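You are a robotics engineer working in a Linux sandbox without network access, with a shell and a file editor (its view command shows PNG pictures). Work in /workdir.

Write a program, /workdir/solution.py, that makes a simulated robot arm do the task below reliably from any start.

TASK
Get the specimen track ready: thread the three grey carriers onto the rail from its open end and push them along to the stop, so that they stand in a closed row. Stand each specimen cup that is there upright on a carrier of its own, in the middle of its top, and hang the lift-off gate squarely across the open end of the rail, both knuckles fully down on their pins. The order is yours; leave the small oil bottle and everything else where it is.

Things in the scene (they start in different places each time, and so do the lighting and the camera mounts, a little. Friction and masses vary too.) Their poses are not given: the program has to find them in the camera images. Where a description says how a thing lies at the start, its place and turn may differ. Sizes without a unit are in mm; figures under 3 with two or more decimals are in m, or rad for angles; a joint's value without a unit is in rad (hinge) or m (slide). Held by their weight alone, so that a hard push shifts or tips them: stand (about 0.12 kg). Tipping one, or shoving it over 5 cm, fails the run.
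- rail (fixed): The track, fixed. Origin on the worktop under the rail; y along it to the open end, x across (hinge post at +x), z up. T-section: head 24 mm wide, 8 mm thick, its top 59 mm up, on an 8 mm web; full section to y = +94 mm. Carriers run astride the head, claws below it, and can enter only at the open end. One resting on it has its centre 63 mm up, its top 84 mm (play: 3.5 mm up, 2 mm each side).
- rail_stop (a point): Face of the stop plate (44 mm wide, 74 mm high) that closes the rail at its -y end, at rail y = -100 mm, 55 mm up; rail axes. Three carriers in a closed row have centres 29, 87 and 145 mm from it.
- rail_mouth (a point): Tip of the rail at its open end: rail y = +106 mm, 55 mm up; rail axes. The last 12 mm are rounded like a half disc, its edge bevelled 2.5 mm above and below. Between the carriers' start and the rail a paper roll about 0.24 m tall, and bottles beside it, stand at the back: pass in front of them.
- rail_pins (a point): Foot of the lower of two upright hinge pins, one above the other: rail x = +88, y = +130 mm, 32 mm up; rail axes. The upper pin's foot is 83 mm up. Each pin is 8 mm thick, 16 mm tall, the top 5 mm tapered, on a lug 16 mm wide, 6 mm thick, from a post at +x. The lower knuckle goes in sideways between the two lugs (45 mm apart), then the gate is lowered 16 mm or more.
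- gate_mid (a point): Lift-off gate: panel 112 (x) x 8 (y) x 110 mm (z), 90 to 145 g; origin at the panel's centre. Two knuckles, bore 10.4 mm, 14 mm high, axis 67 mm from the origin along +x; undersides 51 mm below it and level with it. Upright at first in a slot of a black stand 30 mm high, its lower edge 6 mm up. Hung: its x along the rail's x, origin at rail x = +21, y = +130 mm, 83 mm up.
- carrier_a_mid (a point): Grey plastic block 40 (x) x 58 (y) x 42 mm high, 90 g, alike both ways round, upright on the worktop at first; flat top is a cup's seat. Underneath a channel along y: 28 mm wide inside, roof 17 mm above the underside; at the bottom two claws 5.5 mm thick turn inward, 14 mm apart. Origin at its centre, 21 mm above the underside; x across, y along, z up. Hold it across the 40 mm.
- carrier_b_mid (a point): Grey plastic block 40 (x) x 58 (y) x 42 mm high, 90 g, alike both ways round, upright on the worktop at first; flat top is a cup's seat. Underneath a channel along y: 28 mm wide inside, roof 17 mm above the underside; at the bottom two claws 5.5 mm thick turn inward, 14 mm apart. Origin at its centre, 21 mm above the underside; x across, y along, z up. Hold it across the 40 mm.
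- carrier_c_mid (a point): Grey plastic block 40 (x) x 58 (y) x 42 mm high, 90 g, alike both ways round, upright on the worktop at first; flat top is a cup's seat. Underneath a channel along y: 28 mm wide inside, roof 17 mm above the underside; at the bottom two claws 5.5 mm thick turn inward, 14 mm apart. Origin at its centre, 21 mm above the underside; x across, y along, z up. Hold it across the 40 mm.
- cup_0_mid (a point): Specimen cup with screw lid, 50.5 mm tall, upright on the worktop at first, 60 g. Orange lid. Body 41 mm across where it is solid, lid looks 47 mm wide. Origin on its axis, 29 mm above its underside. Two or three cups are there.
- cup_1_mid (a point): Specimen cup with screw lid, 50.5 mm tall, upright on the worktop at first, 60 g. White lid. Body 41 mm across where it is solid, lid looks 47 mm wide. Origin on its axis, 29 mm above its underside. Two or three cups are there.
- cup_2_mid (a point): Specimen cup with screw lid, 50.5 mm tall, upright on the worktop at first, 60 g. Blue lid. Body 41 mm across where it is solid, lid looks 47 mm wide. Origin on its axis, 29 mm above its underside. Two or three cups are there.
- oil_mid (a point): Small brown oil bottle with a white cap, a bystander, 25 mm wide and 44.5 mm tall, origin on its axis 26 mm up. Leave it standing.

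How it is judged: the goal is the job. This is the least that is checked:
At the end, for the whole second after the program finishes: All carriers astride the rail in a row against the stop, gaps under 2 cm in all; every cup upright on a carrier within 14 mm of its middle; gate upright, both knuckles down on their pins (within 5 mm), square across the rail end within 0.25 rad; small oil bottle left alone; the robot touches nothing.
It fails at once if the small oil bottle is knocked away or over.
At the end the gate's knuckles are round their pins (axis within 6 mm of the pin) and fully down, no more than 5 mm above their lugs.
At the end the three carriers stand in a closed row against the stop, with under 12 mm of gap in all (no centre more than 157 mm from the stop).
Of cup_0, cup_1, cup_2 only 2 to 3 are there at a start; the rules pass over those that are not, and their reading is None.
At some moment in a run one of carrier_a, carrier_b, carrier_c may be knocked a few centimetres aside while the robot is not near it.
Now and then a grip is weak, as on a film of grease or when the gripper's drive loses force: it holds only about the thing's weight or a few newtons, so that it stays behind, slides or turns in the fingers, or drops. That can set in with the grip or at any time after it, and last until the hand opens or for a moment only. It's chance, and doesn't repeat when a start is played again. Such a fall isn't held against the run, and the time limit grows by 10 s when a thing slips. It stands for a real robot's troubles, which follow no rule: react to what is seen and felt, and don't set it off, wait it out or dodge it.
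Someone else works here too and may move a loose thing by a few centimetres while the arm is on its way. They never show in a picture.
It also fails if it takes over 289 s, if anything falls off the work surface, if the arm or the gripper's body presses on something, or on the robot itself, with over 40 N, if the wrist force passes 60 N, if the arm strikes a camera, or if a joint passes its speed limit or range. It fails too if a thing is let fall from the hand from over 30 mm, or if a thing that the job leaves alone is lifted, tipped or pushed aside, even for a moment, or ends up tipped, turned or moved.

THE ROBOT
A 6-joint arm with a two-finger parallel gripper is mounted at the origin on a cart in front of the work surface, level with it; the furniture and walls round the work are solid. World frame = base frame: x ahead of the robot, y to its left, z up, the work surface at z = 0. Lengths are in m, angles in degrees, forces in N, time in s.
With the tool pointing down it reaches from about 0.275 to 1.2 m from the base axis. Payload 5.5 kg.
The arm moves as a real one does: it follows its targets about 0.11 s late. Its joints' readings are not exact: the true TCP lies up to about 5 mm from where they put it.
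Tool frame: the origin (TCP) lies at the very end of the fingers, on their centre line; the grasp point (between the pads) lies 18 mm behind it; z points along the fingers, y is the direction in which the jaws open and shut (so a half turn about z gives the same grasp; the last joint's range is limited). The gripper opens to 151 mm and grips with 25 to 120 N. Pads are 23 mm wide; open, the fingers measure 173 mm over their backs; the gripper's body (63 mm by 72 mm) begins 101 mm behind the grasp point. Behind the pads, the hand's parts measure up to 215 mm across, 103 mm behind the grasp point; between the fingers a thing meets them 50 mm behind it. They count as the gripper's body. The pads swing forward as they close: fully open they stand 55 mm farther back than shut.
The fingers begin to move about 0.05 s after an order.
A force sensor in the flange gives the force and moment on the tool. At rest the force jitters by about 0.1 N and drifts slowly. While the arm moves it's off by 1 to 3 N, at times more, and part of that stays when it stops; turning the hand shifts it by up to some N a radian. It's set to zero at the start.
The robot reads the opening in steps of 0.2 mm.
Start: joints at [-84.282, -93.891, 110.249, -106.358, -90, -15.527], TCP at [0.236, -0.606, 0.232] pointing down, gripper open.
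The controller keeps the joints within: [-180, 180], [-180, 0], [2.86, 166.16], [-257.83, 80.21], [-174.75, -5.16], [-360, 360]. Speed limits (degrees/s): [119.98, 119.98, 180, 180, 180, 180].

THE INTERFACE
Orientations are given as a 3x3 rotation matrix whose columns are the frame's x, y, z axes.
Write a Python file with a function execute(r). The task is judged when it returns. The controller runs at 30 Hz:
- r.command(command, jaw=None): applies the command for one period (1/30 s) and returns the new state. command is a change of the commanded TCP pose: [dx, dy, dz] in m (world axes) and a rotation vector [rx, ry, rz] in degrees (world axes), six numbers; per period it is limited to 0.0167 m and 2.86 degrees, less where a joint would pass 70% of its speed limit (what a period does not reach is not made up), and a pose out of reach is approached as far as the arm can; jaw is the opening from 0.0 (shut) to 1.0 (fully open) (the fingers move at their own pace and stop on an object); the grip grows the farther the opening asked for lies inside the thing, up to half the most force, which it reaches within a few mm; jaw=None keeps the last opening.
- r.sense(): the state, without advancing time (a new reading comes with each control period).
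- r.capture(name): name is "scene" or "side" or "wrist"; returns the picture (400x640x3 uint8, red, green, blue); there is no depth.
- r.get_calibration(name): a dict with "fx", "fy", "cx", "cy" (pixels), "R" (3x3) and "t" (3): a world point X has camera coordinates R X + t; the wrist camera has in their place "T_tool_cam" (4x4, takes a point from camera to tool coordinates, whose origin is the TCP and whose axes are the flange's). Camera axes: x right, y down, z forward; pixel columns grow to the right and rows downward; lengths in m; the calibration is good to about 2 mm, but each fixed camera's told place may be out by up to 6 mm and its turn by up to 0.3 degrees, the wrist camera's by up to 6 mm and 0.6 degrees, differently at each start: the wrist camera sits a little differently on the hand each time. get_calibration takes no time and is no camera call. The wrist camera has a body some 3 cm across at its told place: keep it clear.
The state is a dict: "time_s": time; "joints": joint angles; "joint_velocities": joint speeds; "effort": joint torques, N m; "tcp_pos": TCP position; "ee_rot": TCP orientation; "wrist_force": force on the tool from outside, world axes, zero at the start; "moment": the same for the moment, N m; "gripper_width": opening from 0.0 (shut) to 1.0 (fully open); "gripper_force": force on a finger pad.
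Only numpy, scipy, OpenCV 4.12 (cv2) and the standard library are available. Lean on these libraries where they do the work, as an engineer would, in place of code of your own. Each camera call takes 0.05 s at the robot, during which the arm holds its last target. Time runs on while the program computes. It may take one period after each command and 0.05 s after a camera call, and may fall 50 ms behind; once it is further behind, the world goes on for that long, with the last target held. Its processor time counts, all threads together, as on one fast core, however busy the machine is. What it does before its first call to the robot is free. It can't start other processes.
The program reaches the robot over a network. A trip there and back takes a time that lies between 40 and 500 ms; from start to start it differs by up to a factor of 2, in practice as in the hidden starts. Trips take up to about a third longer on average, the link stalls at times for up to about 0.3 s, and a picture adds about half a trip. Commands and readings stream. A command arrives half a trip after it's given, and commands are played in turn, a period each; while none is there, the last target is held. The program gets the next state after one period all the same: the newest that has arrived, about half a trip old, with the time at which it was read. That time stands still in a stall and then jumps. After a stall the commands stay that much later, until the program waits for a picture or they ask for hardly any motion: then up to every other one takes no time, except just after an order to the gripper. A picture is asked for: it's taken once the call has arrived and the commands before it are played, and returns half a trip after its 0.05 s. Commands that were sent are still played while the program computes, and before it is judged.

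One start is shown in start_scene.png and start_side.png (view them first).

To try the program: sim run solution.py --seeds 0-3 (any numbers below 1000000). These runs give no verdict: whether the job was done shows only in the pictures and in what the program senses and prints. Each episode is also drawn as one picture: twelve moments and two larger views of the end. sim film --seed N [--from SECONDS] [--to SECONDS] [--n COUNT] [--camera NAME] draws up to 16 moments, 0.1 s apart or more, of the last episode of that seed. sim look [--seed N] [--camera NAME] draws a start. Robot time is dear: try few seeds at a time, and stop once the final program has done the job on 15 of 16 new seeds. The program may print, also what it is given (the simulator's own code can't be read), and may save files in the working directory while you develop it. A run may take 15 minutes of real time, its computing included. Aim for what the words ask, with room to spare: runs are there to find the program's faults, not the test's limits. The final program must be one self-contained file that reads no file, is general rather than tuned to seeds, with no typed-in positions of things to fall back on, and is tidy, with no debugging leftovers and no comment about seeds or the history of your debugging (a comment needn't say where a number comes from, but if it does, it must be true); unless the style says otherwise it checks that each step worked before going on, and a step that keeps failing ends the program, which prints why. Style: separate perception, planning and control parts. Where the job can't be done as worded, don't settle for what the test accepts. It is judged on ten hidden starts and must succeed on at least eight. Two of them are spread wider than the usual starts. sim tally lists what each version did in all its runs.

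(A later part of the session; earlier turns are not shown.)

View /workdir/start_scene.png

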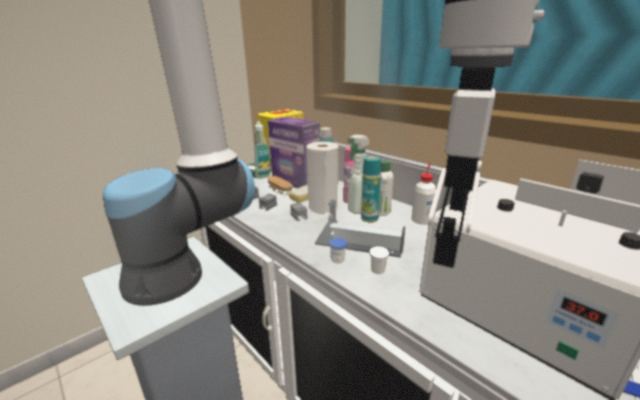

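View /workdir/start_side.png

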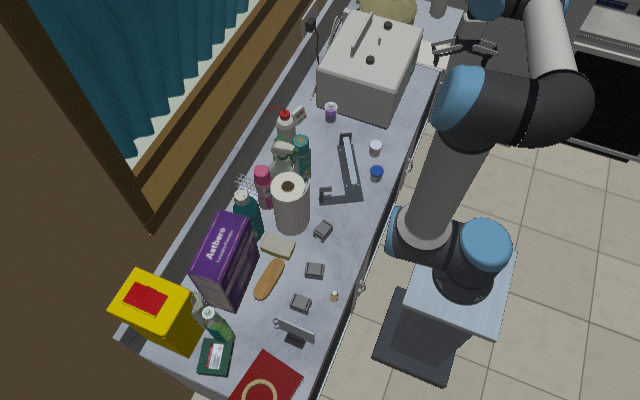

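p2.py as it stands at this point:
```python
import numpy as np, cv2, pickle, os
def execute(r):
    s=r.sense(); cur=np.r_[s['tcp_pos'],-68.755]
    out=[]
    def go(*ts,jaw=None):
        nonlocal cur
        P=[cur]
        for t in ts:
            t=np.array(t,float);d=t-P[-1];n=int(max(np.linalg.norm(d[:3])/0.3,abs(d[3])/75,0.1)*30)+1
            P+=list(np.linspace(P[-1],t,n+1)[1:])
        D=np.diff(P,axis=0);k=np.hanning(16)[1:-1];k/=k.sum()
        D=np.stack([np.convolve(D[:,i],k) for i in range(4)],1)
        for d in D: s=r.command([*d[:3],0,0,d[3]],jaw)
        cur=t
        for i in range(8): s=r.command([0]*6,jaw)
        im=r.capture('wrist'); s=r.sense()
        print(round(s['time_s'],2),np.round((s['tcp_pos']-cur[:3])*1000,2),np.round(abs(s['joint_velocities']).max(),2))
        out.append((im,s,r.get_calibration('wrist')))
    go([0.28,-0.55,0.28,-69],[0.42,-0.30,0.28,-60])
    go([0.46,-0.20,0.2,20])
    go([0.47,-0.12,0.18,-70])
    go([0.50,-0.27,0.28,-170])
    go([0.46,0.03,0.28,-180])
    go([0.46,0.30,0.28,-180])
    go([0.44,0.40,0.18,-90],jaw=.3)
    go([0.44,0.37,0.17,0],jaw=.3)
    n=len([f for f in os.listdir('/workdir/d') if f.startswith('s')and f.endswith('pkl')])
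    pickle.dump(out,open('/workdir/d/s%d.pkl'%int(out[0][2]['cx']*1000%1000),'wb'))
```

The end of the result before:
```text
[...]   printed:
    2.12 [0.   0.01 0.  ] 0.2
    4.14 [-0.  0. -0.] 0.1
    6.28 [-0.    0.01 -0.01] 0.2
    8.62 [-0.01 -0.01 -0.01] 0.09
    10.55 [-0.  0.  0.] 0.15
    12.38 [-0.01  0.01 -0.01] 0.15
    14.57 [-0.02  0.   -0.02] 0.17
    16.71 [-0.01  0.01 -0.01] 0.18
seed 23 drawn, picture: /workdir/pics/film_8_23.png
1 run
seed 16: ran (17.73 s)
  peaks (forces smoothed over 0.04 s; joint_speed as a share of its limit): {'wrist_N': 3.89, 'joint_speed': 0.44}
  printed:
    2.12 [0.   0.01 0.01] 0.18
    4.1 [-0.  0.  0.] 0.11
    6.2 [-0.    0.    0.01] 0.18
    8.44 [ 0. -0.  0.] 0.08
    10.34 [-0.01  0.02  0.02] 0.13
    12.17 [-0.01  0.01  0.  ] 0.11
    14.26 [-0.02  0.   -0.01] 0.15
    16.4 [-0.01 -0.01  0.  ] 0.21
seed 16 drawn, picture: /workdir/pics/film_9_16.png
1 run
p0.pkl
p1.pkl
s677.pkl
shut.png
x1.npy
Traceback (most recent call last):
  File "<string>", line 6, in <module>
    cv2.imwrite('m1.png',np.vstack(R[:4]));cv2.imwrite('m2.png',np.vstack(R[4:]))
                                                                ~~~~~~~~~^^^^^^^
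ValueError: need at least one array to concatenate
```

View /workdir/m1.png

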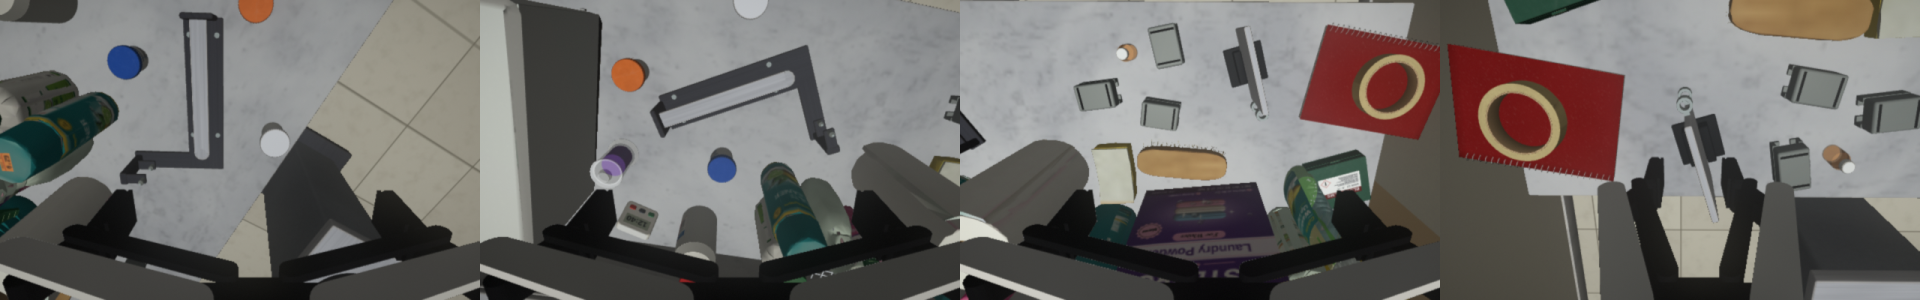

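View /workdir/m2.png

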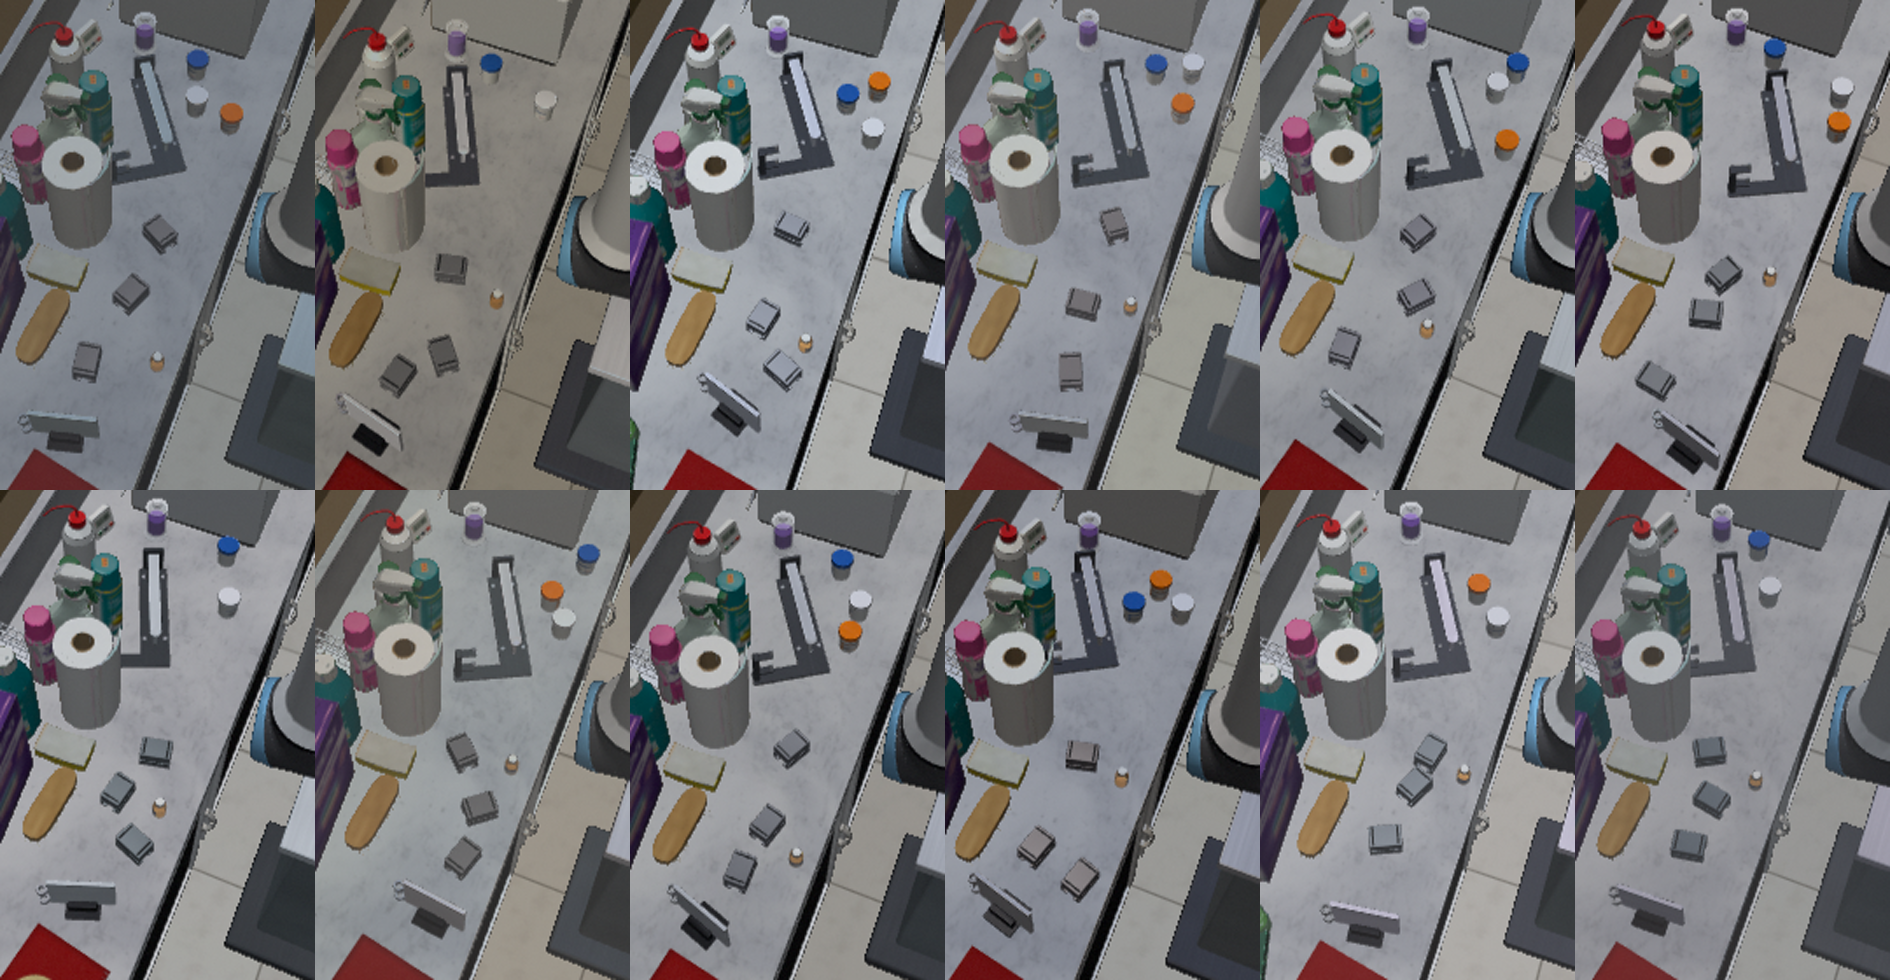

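```bash
cd /workdir; sed -i "s/int(out\[0\]\[2\]\['cx'\]\*1000%1000)/int(out[0][2]['T_tool_cam'][0,3]*1e7%10000)/; /print(round/d" p2.py; for s in 10 12 15 23; do sim run p2.py --seeds $s | head -1; ls -t d | head -1; mv d/$(ls -t d | head -1) d/v$s.pkl; done; mv d/s677.pkl d/v16.pkl
python3 -c "
import cv2,numpy as np,pickle,glob
R=[]
for f in sorted(glob.glob('d/v*.pkl')):
  o=pickle.load(open(f,'rb'));R.append(np.hstack([cv2.resize(o[i][0][:,:,::-1],None,fx=.75,fy=.75,interpolation=cv2.INTER_AREA) for i in (1,3,5,7)]))
cv2.imwrite('m1.png',np.vstack(R))
"
```

View /workdir/m1.png

```text
seed 10: ran (17.91 s)
s8285.pkl
seed 12: ran (18.43 s)
s8303.pkl
seed 15: ran (17.97 s)
s8355.pkl
seed 23: ran (18.05 s)
s8331.pkl
```

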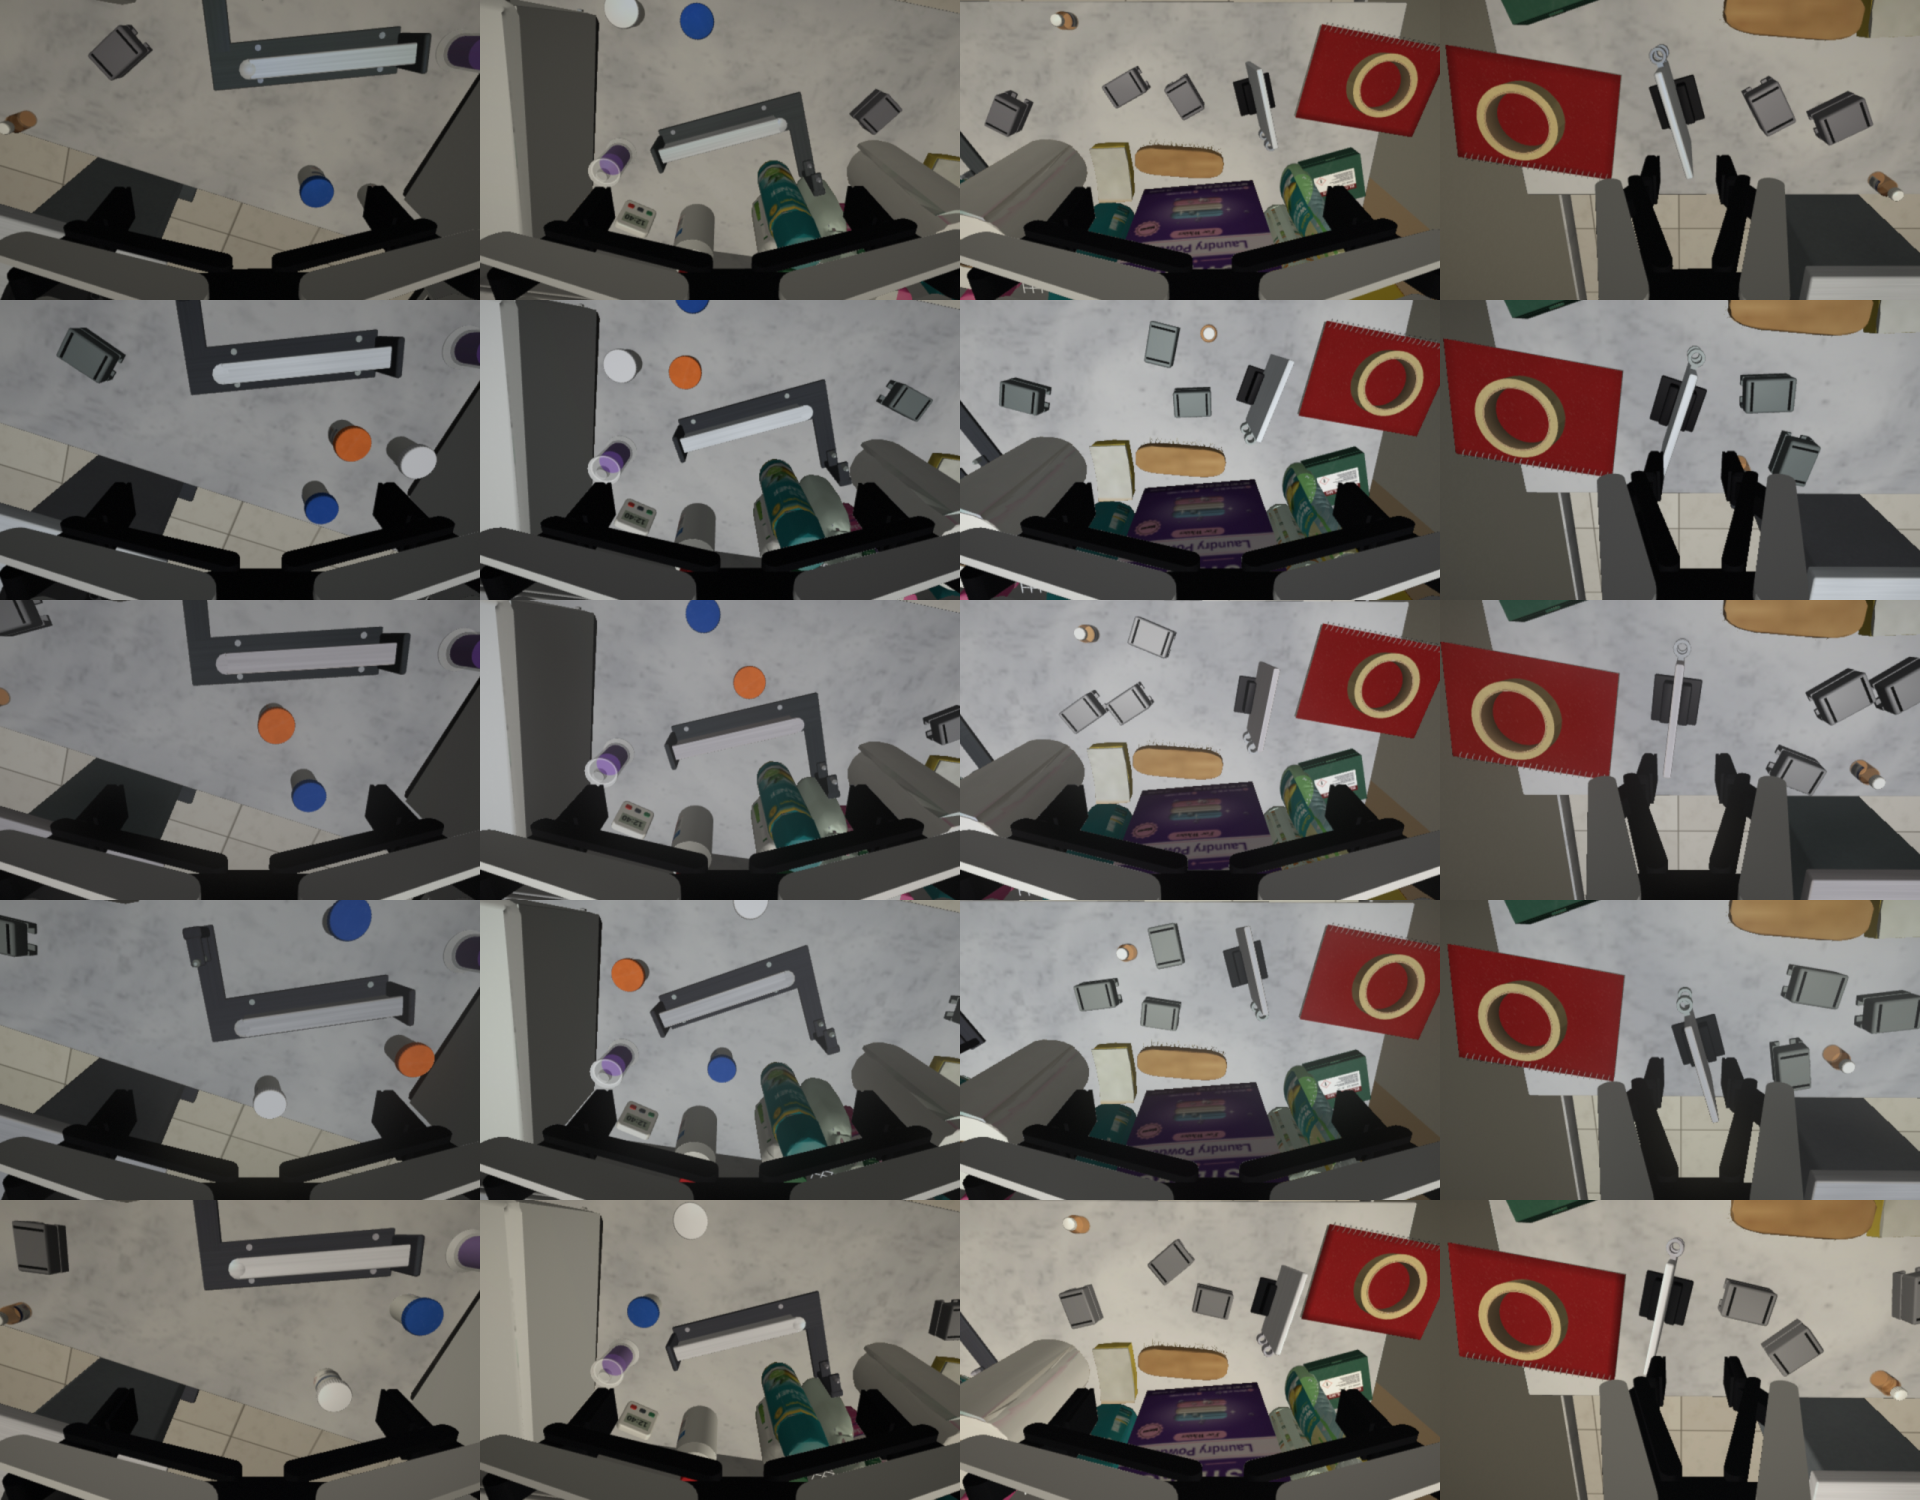

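```bash
cd /workdir; cat > part_rob.py <<'E'
# ======================================================================================
# The robot's own shape
# ======================================================================================

FULL_OPENING = 151 * MM
FINGER_LINK = 80 * MM
SHOULDER_HEIGHT, UPPER_ARM, FOREARM = 0.1807, 0.6127, 0.57155
SIDE_OFFSET, WRIST_LINK, WRIST_TO_TCP = 0.17415, 0.11985, 0.399


def setback(opening):
    """How far the finger ends stand behind the TCP."""
    return FINGER_LINK - np.sqrt(FINGER_LINK ** 2 - (opening / 2) ** 2)


def hand_hulls(opening):
    """Convex pieces of the hand, as corner points in the tool frame."""
    half, back = opening / 2 / MM, setback(opening) / MM
    hulls = [box_corners((-32, 32), (-40, 40), (-115, -200))]
    for side in (1, -1):
        hulls.append(box_corners((-11.5, 11.5), (side * half, side * (half + 11)), (-back, -back - 45)))
        knee = box_corners((-18, 18), (side * (half + 5), side * (half + 35)), (-back - 42, -back - 60))
        root = box_corners((-20, 20), (side * 8, side * 42), (-125, -140))
        hulls.append(np.r_[knee, root])
    return [h * MM for h in hulls]


def joint_lines(tool):
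    """A point on, and the direction of, the axes of joints 2 to 5 for a tool pose."""
    wrist = tool[:3, 3] - WRIST_TO_TCP * tool[:3, 2]
    pan = np.arctan2(wrist[1], wrist[0]) - np.arcsin(SIDE_OFFSET / np.hypot(*wrist[:2]))
    ahead = np.array([np.cos(pan), np.sin(pan), 0])
    across = np.array([-np.sin(pan), np.cos(pan), 0])
    link = np.cross(tool[:3, 2], across)
    link /= np.linalg.norm(link)
    forearm_end = wrist - WRIST_LINK * link
    out, up = forearm_end @ ahead, forearm_end[2] - SHOULDER_HEIGHT
    reach = np.hypot(out, up)
    lift = np.arctan2(up, out) + np.arccos((UPPER_ARM ** 2 + reach ** 2 - FOREARM ** 2) / (2 * UPPER_ARM * reach))
    shoulder = np.array([0, 0, SHOULDER_HEIGHT])
    elbow = shoulder + UPPER_ARM * (np.cos(lift) * ahead + [0, 0, np.sin(lift)])
    return np.array([shoulder, elbow, forearm_end, wrist]), np.array([across, across, across, link])


class Calibration:
    """The wrist camera's place on the hand and the offsets of the joint readings."""

    def __init__(self, told):
        self.focal = np.array([told["fx"], told["fy"]])
        self.centre = np.array([told["cx"], told["cy"]])
        self.told_mount = np.array(told["T_tool_cam"])
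        self.errors = np.zeros(10)  # camera shift (3) and turn (3), offsets of joints 2 to 5
        self.done = False

    @property
    def mount(self):
        return self.told_mount @ twist(self.errors[:6])

    def _correction(self, tool):
        points, axes = joint_lines(tool)
        turns = axes * self.errors[6:, None]
        return twist(np.r_[np.cross(points, turns).sum(0), turns.sum(0)])

    def true_pose(self, reported):
        return self._correction(reported) @ reported

    def reported_pose(self, true):
        return inv(self._correction(true)) @ true


E
cat > part_fit.py <<'E'
# ======================================================================================
# Perception: fitting edge models to wrist pictures
# ======================================================================================

class View:
    """One wrist picture and the pose it was taken from."""

    def __init__(self, picture, reported_tool, opening, calibration):
        self.rgb = cv2.GaussianBlur(picture.astype(np.float32), (0, 0), 0.6)
        self.reported_tool, self.opening, self.calibration = reported_tool, opening, calibration
        self._channels = {}
        self.refresh()

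    def refresh(self):
        """Work out the camera pose and the pixels the hand hides, with the calibration as it is now."""
        mount = self.calibration.mount
        self.tool = self.calibration.true_pose(self.reported_tool)
        self.camera = self.tool @ mount
        clear = np.ones(self.rgb.shape[:2], np.uint8)
        for hull in hand_hulls(self.opening):
            corners = self.project(apply(inv(mount), hull)).astype(np.int32)
            cv2.fillConvexPoly(clear, cv2.convexHull(corners), 0)
        margin = 9 if self.calibration.done else 31
        self.clear = cv2.erode(clear, np.ones((margin, margin)), borderType=cv2.BORDER_CONSTANT, borderValue=0)

    def channel(self, mix):
        if mix not in self._channels:
            self._channels[mix] = cv2.transform(self.rgb, np.array([mix], np.float32))
        return self._channels[mix]

    def project(self, in_camera):
        depth = np.maximum(in_camera[..., 2:], 0.01)
        return in_camera[..., :2] / depth * self.calibration.focal + self.calibration.centre

    def pixels(self, points):
        return self.project(apply(inv(self.camera), points))

    def sees(self, pixels):
        at = np.clip(np.round(pixels), 0, np.array(self.clear.shape[::-1]) - 1).astype(int)
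        return self.clear[at[..., 1], at[..., 0]] > 0

    def from_above(self, image, grid, height):
        """The image laid onto a level plane, and which cells of it are in sight."""
        to_camera = inv(self.camera)[:3]
        (fx, fy), (cx, cy) = self.calibration.focal, self.calibration.centre
        plane = np.array([[grid.cell, 0, grid.low[0]], [0, grid.cell, grid.low[1]], [0, 0, height], [0, 0, 1]])
        H = np.array([[fx, 0, cx], [0, fy, cy], [0, 0, 1]]) @ to_camera @ plane
        flags = cv2.INTER_LINEAR | cv2.WARP_INVERSE_MAP
        flat = cv2.warpPerspective(image, H, grid.size, flags=flags, borderMode=cv2.BORDER_REPLICATE)
        return flat, cv2.warpPerspective(self.clear, H, grid.size, flags=flags) > 0


class Grid:
    """Square cells over a level rectangle: columns along x, rows along y."""

    def __init__(self, low, high, cell):
        self.low, self.cell = np.array(low, float), cell
        self.size = tuple(int(n) for n in np.ceil((np.array(high) - low) / cell))

    def index(self, xy):
        return (np.asarray(xy) - self.low) / self.cell

    def place(self, column, row):
        return self.low + self.cell * np.array([column, row])


class Shape:
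    """Level edges of a thing, in its own frame, and the boxes by which it can hide them.

    A row of edges holds x, y, z, the outward normal (2), the z at which the edge shows when
    its outer side faces the camera, and +1 or -1 for an outside brighter or darker than the inside.
    """

    def __init__(self, edges, boxes=(), mix=(0.3, 0.59, 0.11)):
        edges = np.vstack(edges)
        self.points = edges[:, :3] * MM
        self.normals = np.c_[edges[:, 3:5], np.zeros(len(edges))]
        self.tangents = np.c_[-edges[:, 4], edges[:, 3], np.zeros(len(edges))]
        self.facing_z = edges[:, 5] * MM
        self.signs = edges[:, 6]
        self.boxes = np.array(boxes, float).reshape(-1, 6) * MM
        self.mix = mix

    def seen_from(self, eye):
        points = self.points.copy()
        facing = ((eye - points) * self.normals).sum(1) > 0
        points[facing, 2] = self.facing_z[facing]
        return points


def line(start, end, z, sign, count, facing_z=None):
    """Edge samples on a line; the outside is on the right of the way from start to end."""
    start, way = np.array(start, float), np.subtract(end, start)
    steps = (np.arange(count) + 0.5) / count
    dx, dy = way / np.linalg.norm(way)
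    rest = [z, dy, -dx, z if facing_z is None else facing_z, sign]
    return np.c_[start + steps[:, None] * way, np.tile(rest, (count, 1))]


def arc(centre, radius, z, sign, count, span=360):
    angles = (np.arange(count) + 0.5) / count * span * DEG
    normals = np.c_[np.cos(angles), np.sin(angles)]
    return np.c_[centre + radius * normals, np.full(count, z), normals, np.tile([z, sign], (count, 1))]


def rectangle(x, y, z, sign, counts, facing_z=None):
    corners = [(x[0], y[0]), (x[1], y[0]), (x[1], y[1]), (x[0], y[1])]
    return np.vstack([line(corners[i], corners[(i + 1) % 4], z, sign, counts[i % 2], facing_z) for i in range(4)])


def hidden(points, eye, boxes):
    """Which points lie behind one of the boxes as seen from the eye."""
    rays = eye - points
    rays = (rays / np.linalg.norm(rays, axis=1, keepdims=True) + 1e-9)[:, None]
    a = (boxes[None, :, :3] - points[:, None]) / rays
    b = (boxes[None, :, 3:] - points[:, None]) / rays
    enter, leave = np.minimum(a, b).max(2), np.maximum(a, b).min(2)
    return ((enter < leave) & (leave > 3 * MM)).any(1)


class Matches:
    """Picture edges found within `reach` pixels of the edges of a shape at a given pose."""

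    MIN_STEP = 3.0  # grey levels per pixel

    def __init__(self, view, shape, T, reach, screens=()):
        to_camera = inv(view.camera) @ T
        eye = inv(to_camera)[:3, 3]
        points = shape.seen_from(eye)
        at = view.project(apply(to_camera, points))
        along = view.project(apply(to_camera, points + 0.1 * MM * shape.tangents)) - at
        outward = view.project(apply(to_camera, points + 0.1 * MM * shape.normals)) - at
        normals = np.c_[along[:, 1], -along[:, 0]] / np.linalg.norm(along, axis=1, keepdims=True)
        normals *= np.where((normals * outward).sum(1) < 0, -1, 1)[:, None]
        visible = view.sees(at) & ~hidden(points, eye, shape.boxes)
        for place, boxes in screens:
            change = inv(place) @ T
            visible &= ~hidden(apply(change, points), apply(change, eye), boxes)

        offsets = np.arange(-reach - 1, reach + 1.1, 0.5)
        samples = (at[:, None] + offsets[None, :, None] * normals[:, None]).astype(np.float32)
        profile = cv2.remap(view.channel(shape.mix), samples[..., 0], samples[..., 1], cv2.INTER_CUBIC)
        steps = (profile[:, 2:] - profile[:, :-2]) * shape.signs[:, None]
        before, here, after, offsets = steps[:, :-2], steps[:, 1:-1], steps[:, 2:], offsets[2:-2]
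        peaks = np.where((here >= before) & (here >= after) & (here > self.MIN_STEP), here, 0)
        best = np.arange(len(at)), (np.sqrt(peaks) * np.exp(-0.5 * (offsets / reach) ** 2)).argmax(1)
        bend = np.minimum(before[best] - 2 * here[best] + after[best], -1e-6)
        offset = offsets[best[1]] + 0.25 * (before[best] - after[best]) / bend

        found = visible & (peaks[best] > 0)
        self.view, self.visible, self.found = view, visible, found
        self.points, self.normals = points[found], normals[found]
        self.targets = at[found] + offset[found, None] * self.normals

    def residuals(self, T):
        """Distances in pixels, the points in the camera frame, and the slope of the one by the other."""
        X = apply(inv(self.view.camera) @ T, self.points)
        distances = ((self.view.project(X) - self.targets) * self.normals).sum(1)
        scaled = self.normals * self.view.calibration.focal / X[:, 2:]
        return distances, X, np.c_[scaled, -(scaled * X[:, :2]).sum(1) / X[:, 2]]

    def slope_by_pose(self, T, slope):
        local = slope @ (inv(self.view.camera) @ T)[:3, :3]
        return np.c_[local, np.cross(self.points, local)]


EDGE_NOISE = 0.6  # pixels; generous, because neighbouring samples err together


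def robust_step(jacobian, residuals, scale, offsets, sigmas):
    """One Gauss-Newton step with Cauchy weights and a Gaussian prior on the offsets."""
    weights = 1 / (1 + (residuals / scale) ** 2) / max(scale, EDGE_NOISE) ** 2
    normal = np.einsum("ni,nj->ij", jacobian * weights[:, None], jacobian) + np.diag(sigmas ** -2.0)
    return -np.linalg.solve(normal, (weights * residuals) @ jacobian + offsets / sigmas ** 2)


def spread(shift, turn):
    """Prior of a pose: standard deviations in mm and degrees along a thing's own axes."""
    return np.maximum(np.r_[np.array(shift) * MM, np.array(turn) * DEG], 1e-6)


ON_WORKTOP = spread((10, 10, 0), (0, 0, 10))


class Fit:
    """The pose near `guess` at which a shape's edges best meet the pictures' edges.

    `support` is the share of its visible edge samples that lie on a picture edge.
    """

    def __init__(self, shape, guess, views, sigmas=ON_WORKTOP, reaches=(6, 4, 2, 2), screens=()):
        offsets = np.zeros(6)
        T = guess
        for reach in reaches:
            matches = [Matches(view, shape, T, reach, screens) for view in views]
            for _ in range(3):
                rows = [(m, *m.residuals(T)) for m in matches]
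                jacobian = np.vstack([m.slope_by_pose(T, slope) for m, _, _, slope in rows])
                residuals = np.concatenate([row[1] for row in rows])
                offsets += robust_step(jacobian, residuals, reach / 4, offsets, sigmas)
                T = guess @ twist(offsets)
        self.pose = T
        self.visible = sum(m.visible.sum() for m in matches)
        self.hits = sum((abs(m.residuals(T)[0]) < 0.9).sum() for m in matches)
        self.support = self.hits / max(self.visible, 1)
        self.coverage = self.visible / len(shape.points)


def calibrate(calibration, views, shape, guess):
    """Estimate the camera's and the joints' errors from several views of a fixed shape.

    Returns the shape's pose and the support in each view.
    """
    local_fits = [Fit(shape, guess, [view], spread((15, 15, 5), (0, 0, 2)), (24, 14, 8, 4, 2)).pose for view in views]
    sigmas = np.r_[ON_WORKTOP, spread((4, 4, 4), (0.4, 0.4, 0.4)), np.full(4, 0.2 * DEG)]
    offsets = np.zeros(16)
    T = guess
    for turn, (reach, scale) in enumerate([(3, 20), (3, 3), (5, 1.5), (3, 0.7), (2, 0.4)]):
        matches = [Matches(view, shape, start if turn < 2 else T, reach) for view, start in zip(views, local_fits)]
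        for _ in range(3):
            blocks, residuals = [], []
            for m in matches:
                distances, X, slope = m.residuals(T)
                in_world, slope_world = apply(T, m.points), slope @ m.view.camera[:3, :3].T
                by_joints = [-(np.cross(axis, in_world - point) * slope_world).sum(1)
                             for point, axis in zip(*joint_lines(m.view.tool))]
                blocks.append(np.c_[m.slope_by_pose(T, slope), -slope, -np.cross(X, slope), np.transpose(by_joints)])
                residuals.append(distances)
            offsets += robust_step(np.vstack(blocks), np.concatenate(residuals), scale, offsets, sigmas)
            T = guess @ twist(offsets[:6])
            calibration.errors = offsets[6:].copy()
            calibration.done = turn >= 2
            for view in views:
                view.refresh()
    return T, [(abs(m.residuals(T)[0]) < 0.9).sum() / max(m.visible.sum(), 1) for m in matches]


def search_plane(views, shape, height, grid, turns, count, apart):
    """The best few upright poses of a shape's level face, by correlating edge directions."""
    fields = []
    for view in views:
        flat, in_sight = view.from_above(view.channel(shape.mix), grid, height)
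        flat = cv2.GaussianBlur(flat, (0, 0), 0.8)
        slope = np.dstack([cv2.Sobel(flat, cv2.CV_32F, 1, 0), cv2.Sobel(flat, cv2.CV_32F, 0, 1)]) / 8
        fields.append(slope * (in_sight / (np.hypot(slope[..., 0], slope[..., 1]) + 3))[..., None])
    radius = int(np.linalg.norm(shape.points[:, :2], axis=1).max() / grid.cell) + 2
    field = np.pad(np.mean(fields, 0), ((radius, radius), (radius, radius), (0, 0)))
    by_x, by_y = (np.ascontiguousarray(field[..., i], np.float32) for i in range(2))
    columns, rows = grid.size
    best, best_turn = np.full((rows, columns), -1, np.float32), np.zeros((rows, columns), np.float32)
    for turn in turns:
        R = pose(yaw=turn)[:2, :2]
        cells = np.round(shape.points[:, :2] @ R.T / grid.cell).astype(int) + radius
        weights = shape.normals[:, :2] @ R.T * shape.signs[:, None] / len(cells)
        score = np.zeros((rows, columns), np.float32)
        for (i, j), (wx, wy) in zip(cells, weights):
            cv2.scaleAdd(by_x[j:j + rows, i:i + columns], wx, score, score)
            cv2.scaleAdd(by_y[j:j + rows, i:i + columns], wy, score, score)
        best_turn[score > best] = turn
        np.maximum(best, score, out=best)
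    found = []
    for _ in range(count):
        _, score, _, (column, row) = cv2.minMaxLoc(best)
        found.append((score, pose(*grid.place(column, row), 0, float(best_turn[row, column]))))
        cv2.circle(best, (column, row), int(apart / grid.cell), -1, -1)
    return found


E
cat > lib.py <<'E'
import pickle,time,glob,os
for f in ('geo','rob','fit','det'):
    if os.path.exists(f'part_{f}.py'): exec(open(f'part_{f}.py').read())
cv2.setNumThreads(1)
np.set_printoptions(precision=2,suppress=True,linewidth=170)
def load(f):
    o=pickle.load(open(f,'rb'));cal=Calibration(o[0][2]);V=[]
    for im,s,k in o:
        T=np.eye(4);T[:3,:3]=s['ee_rot'];T[:3,3]=s['tcp_pos'];V.append(View(im,T,s['gripper_width']*.151,cal))
    return cal,V
def pp(T): return np.r_[T[:3,3]*1000,yaw_of(T)/DEG]
def ortho(v,T,z,ext,res,step=.01):
    a,b=np.meshgrid(np.arange(ext[0],ext[1],res),np.arange(ext[3],ext[2],-res))
    u=v.pixels(apply(T,np.stack([a,b,0*a+z],-1))).astype('f4')
    O=np.clip(cv2.remap(v.rgb[:,:,::-1].copy(),u[...,0],u[...,1],cv2.INTER_CUBIC)*1.3,0,255).astype('u1')
    for x in np.arange(ext[0],ext[1],step): cv2.line(O,(round((x-ext[0])/res),0),(round((x-ext[0])/res),2000),(0,160,0) if abs(x)>1e-6 else (0,0,255))
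    for x in np.arange(ext[3],ext[2],-step): cv2.line(O,(0,round((ext[3]-x)/res)),(2000,round((ext[3]-x)/res)),(0,160,0) if abs(x)>1e-6 else (0,0,255))
    return O
def draw(v,items,s=1.5,screens=()):
    im=cv2.resize(np.clip(v.rgb[:,:,::-1]*np.where(v.clear,1.2,.9)[...,None],0,255).astype('u1'),None,fx=s,fy=s,interpolation=cv2.INTER_CUBIC)
    for sh,T in items:
        m=Matches(v,sh,T,2,screens);u=v.pixels(apply(T,sh.seen_from(apply(inv(T),v.camera[:3,3]))));ok=m.found.copy();ok[ok]=abs(m.residuals(T)[0])<.9
        for p,k,vi in zip(u,ok,m.visible): cv2.circle(im,tuple(np.round((p+.5)*s-.5).astype(int).tolist()),1,(0,255,0) if k else (0,0,255) if vi else (255,0,0),-1)
    return im
E
cat > t5.py <<'E'
exec(open('lib.py').read())
def base(k): return [line((-30,142),(-30,-102),6,1,10*k,0),line((96,145),(-27,145),6,1,6*k,0),line((33,115),(86,115),6,1,3*k,0),line((30,-102),(30,112),6,1,8*k,0)]
RAIL=Shape(base(3)+[line((-29,-105),(-23,-105),6,1,2,0),line((23,-105),(29,-105),6,1,2,0),line((-11.65,90),(-11.65,-90),58,-1,20),line((11.65,-90),(11.65,90),58,-1,20),arc((0,94),11.65,56,-1,8,180)]+[arc((x,y),4,9,-1,8) for x in(-21,21) for y in (-80,80)]+[arc((88,130),1.8,z,-1,8) for z in(48,99)],
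 [[-12,-100,51,12,104,58],[-22,-108,6,22,-100,74],[80,122,77,120,138,83],[80,122,26,120,138,32],[110,121,6,122,139,86]])
RB=Shape(base(1))
CAR=Shape([rectangle((-17,17),(y-1.5,y+1.5),42,1,(6,1)) for y in(-23,23)])
for f in sorted(glob.glob('d/v*.pkl')):
    cal,V=load(f);t=time.process_time()
    c=search_plane([V[0]],RB,.003,Grid((.35,-.45),(.7,0),.004),np.arange(0,360,3)*DEG,2,.03);t1=time.process_time()
    T,s=calibrate(cal,V[:5],RAIL,c[0][1]);t2=time.process_time()
    print(f,[(round(a,2),pp(b)) for a,b in c],pp(T),np.array(s),cal.errors*1000,t1-t,t2-t1)
    for v in V:v.refresh()
    print('  ',[(untwist(inv(T)@Fit(RAIL,T,[v],spread((3,3,3),(0,0,1)),(2,2)).pose)*1000)[[0,1,2,5]] for v in V[:5]])
    t=time.process_time();c=search_plane([V[5]],CAR,.042,Grid((.3,-.1),(.6,.5),.0015),np.arange(0,180,7.5)*DEG,5,.03);print('  ',[(round(a,2),pp(b)) for a,b in c],time.process_time()-t)
    if '16' in f:
        F=Fit(CAR,c[0][1],[V[7]],reaches=(4,2,2));a=ortho(V[7],F.pose,.042,(-.04,.04,-.05,.05),.0002)
    if '15' in f:
        G=Shape([rectangle((-56,56),(-4,4),116,-1,(14,2))])
        c=search_plane([V[5],V[6]],G,.116,Grid((.3,.2),(.6,.55),.0015),np.arange(0,180,3)*DEG,3,.03);print('gate',[(round(a,2),pp(b)) for a,b in c])
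        g=Fit(G,c[0][1],V[5:]).pose@pose(yaw=np.pi)
        b=[ortho(V[7],g,z,(-.1,.1,-.04,.04),.0002) for z in (.116,.075,.01)]+[ortho(V[6],g,z,(-.1,.1,-.04,.04),.0002) for z in (.075,.03,.0)]
        cv2.imwrite('m2.png',np.hstack([np.vstack(b[:3]),np.vstack(b[3:])]))
cv2.imwrite('m1.png',a)
E
OMP_NUM_THREADS=1 python3 t5.py
```

View /workdir/m1.png

View /workdir/m2.png

```text
d/v10.pkl [(0.74, array([ 562., -258.,    0.,   24.])), (0.61, array([ 530., -274.,    0.,   24.]))] [ 557.44 -263.87   -0.     25.27] [0.94 1.   0.99 0.92 0.98] [ 2.59 -1.29 -4.57  3.26  4.46  4.14  2.35  0.11  4.4   3.18] 0.027369949999999976 0.08363721200000002
   [array([ 0.18,  0.23, -0.76, -0.19]), array([ 0.05, -0.08,  0.29,  0.7 ]), array([-0.08,  0.13,  0.15, -1.28]), array([ 0.31,  0.24, -1.24, -0.56]), array([ 0.09, -0.67, -0.92, -0.47])]
   [(0.73, array([436.5, 176. ,   0. ,  30. ])), (0.68, array([453., 266.,   0., 120.])), (0.6, array([477. , -20.5,   0. ,  60. ])), (0.53, array([453. , 378.5,   0. ,  15. ])), (0.45, array([559.5, 299. ,   0. ,  82.5]))] 0.024239328999999976
d/v12.pkl [(0.73, array([ 542., -238.,    0.,   27.])), (0.59, array([ 514., -250.,    0.,   24.]))] [ 536.77 -233.64    0.     25.82] [0.98 0.99 0.99 0.99 0.97] [-0.94  1.82  3.53  3.75  5.39 -1.77  1.15  0.4   4.55  4.17] 0.02589226 0.08200528100000004
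   [array([ 0.09,  0.12, -0.43, -0.23]), array([ 0.08, -0.07,  0.37,  0.95]), array([-0.02,  0.14,  0.02, -0.44]), array([ 0.25,  0.21, -0.92, -1.61]), array([-0.  , -0.24, -0.27, -0.08])]
   [(0.79, array([456.,  14.,   0., 165.])), (0.77, array([465., 278.,   0.,   0.])), (0.75, array([376.5, 230. ,   0. ,  75. ])), (0.46, array([552., 218.,   0.,  90.])), (0.46, array([420., 221.,   0.,  75.]))] 0.023760848999999973
d/v15.pkl [(0.82, array([ 558., -234.,    0.,   24.])), (0.53, array([ 546., -202.,    0., -156.]))] [ 549.75 -238.9     0.     23.51] [0.98 1.   0.99 0.86 0.96] [ 3.85  1.92  2.83 11.54  5.13 -0.78  0.48  1.09  4.25  3.81] 0.026312441000000075 0.08132767099999993
   [array([ 0.02,  0.11, -0.35, -0.11]), array([ 0.08, -0.04,  0.49,  1.2 ]), array([-0.04,  0.08,  0.1 , -0.57]), array([ 0.27,  0.22, -1.08, -1.55]), array([ 0.01, -0.3 , -0.4 , -0.65])]
   [(0.67, array([366. , 222.5,   0. , 157.5])), (0.66, array([463.5, 183.5,   0. ,  30. ])), (0.63, array([475.5, 107. ,   0. ,  30. ])), (0.47, array([456. , 384.5,   0. , 172.5])), (0.45, array([552., 221.,   0.,  90.]))] 0.024374620000000013
gate [(0.7, array([454.5, 383. ,   0. , 174. ])), (0.49, array([484.5, 378.5,   0. , 174. ])), (0.48, array([423., 386.,   0., 174.]))]
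d/v16.pkl [(0.9, array([ 490., -274.,    0.,   30.])), (0.67, array([ 474., -246.,    0., -150.]))] [ 492.33 -274.21    0.     28.75] [0.96 1.   0.99 0.99 0.97] [ 0.81 -3.07  2.2   5.21 -2.59 -3.41 -1.48  1.05  4.43  4.75] 0.025423799999999996 0.07967077999999983
   [array([ 0.  , -0.14,  0.2 , -0.34]), array([ 0.04, -0.08,  0.22,  0.65]), array([-0.01,  0.07, -0.  , -0.2 ]), array([ 0.01,  0.09, -0.27, -0.46]), array([ 0.01, -0.08, -0.14,  0.15])]
   [(0.76, array([478.5, 224. ,   0. , 172.5])), (0.72, array([445.5, 126.5,   0. ,   7.5])), (0.67, array([373.5, 236. ,   0. , 105. ])), (0.49, array([463.5, 180.5,   0. , 172.5])), (0.45, array([552. , 216.5,   0. ,  90. ]))] 0.023253878999999866
d/v23.pkl [(0.77, array([ 550., -246.,    0.,   24.])), (0.57, array([ 514., -254.,    0.,   21.]))] [ 551.09 -245.79    0.     24.79] [0.98 1.   0.99 0.99 0.94] [-1.05 -1.71  4.12  7.4  -2.28 -5.53 -0.35 -0.14  4.67  4.94] 0.025753380000000048 0.08061858099999997
   [array([ 0.1 ,  0.03, -0.17,  0.13]), array([ 0.06, -0.03,  0.58,  0.33]), array([ 0.02,  0.09, -0.19,  0.32]), array([ 0.14,  0.18, -0.73, -0.77]), array([ 0.05, -0.21, -0.42, -1.03])]
   [(0.78, array([468.,  95.,   0., 105.])), (0.77, array([459., 305.,   0., 165.])), (0.74, array([397.5, 242. ,   0. ,  37.5])), (0.53, array([507., 119.,   0., 105.])), (0.44, array([559.5, 299. ,   0. ,  82.5]))] 0.023692358999999996
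```

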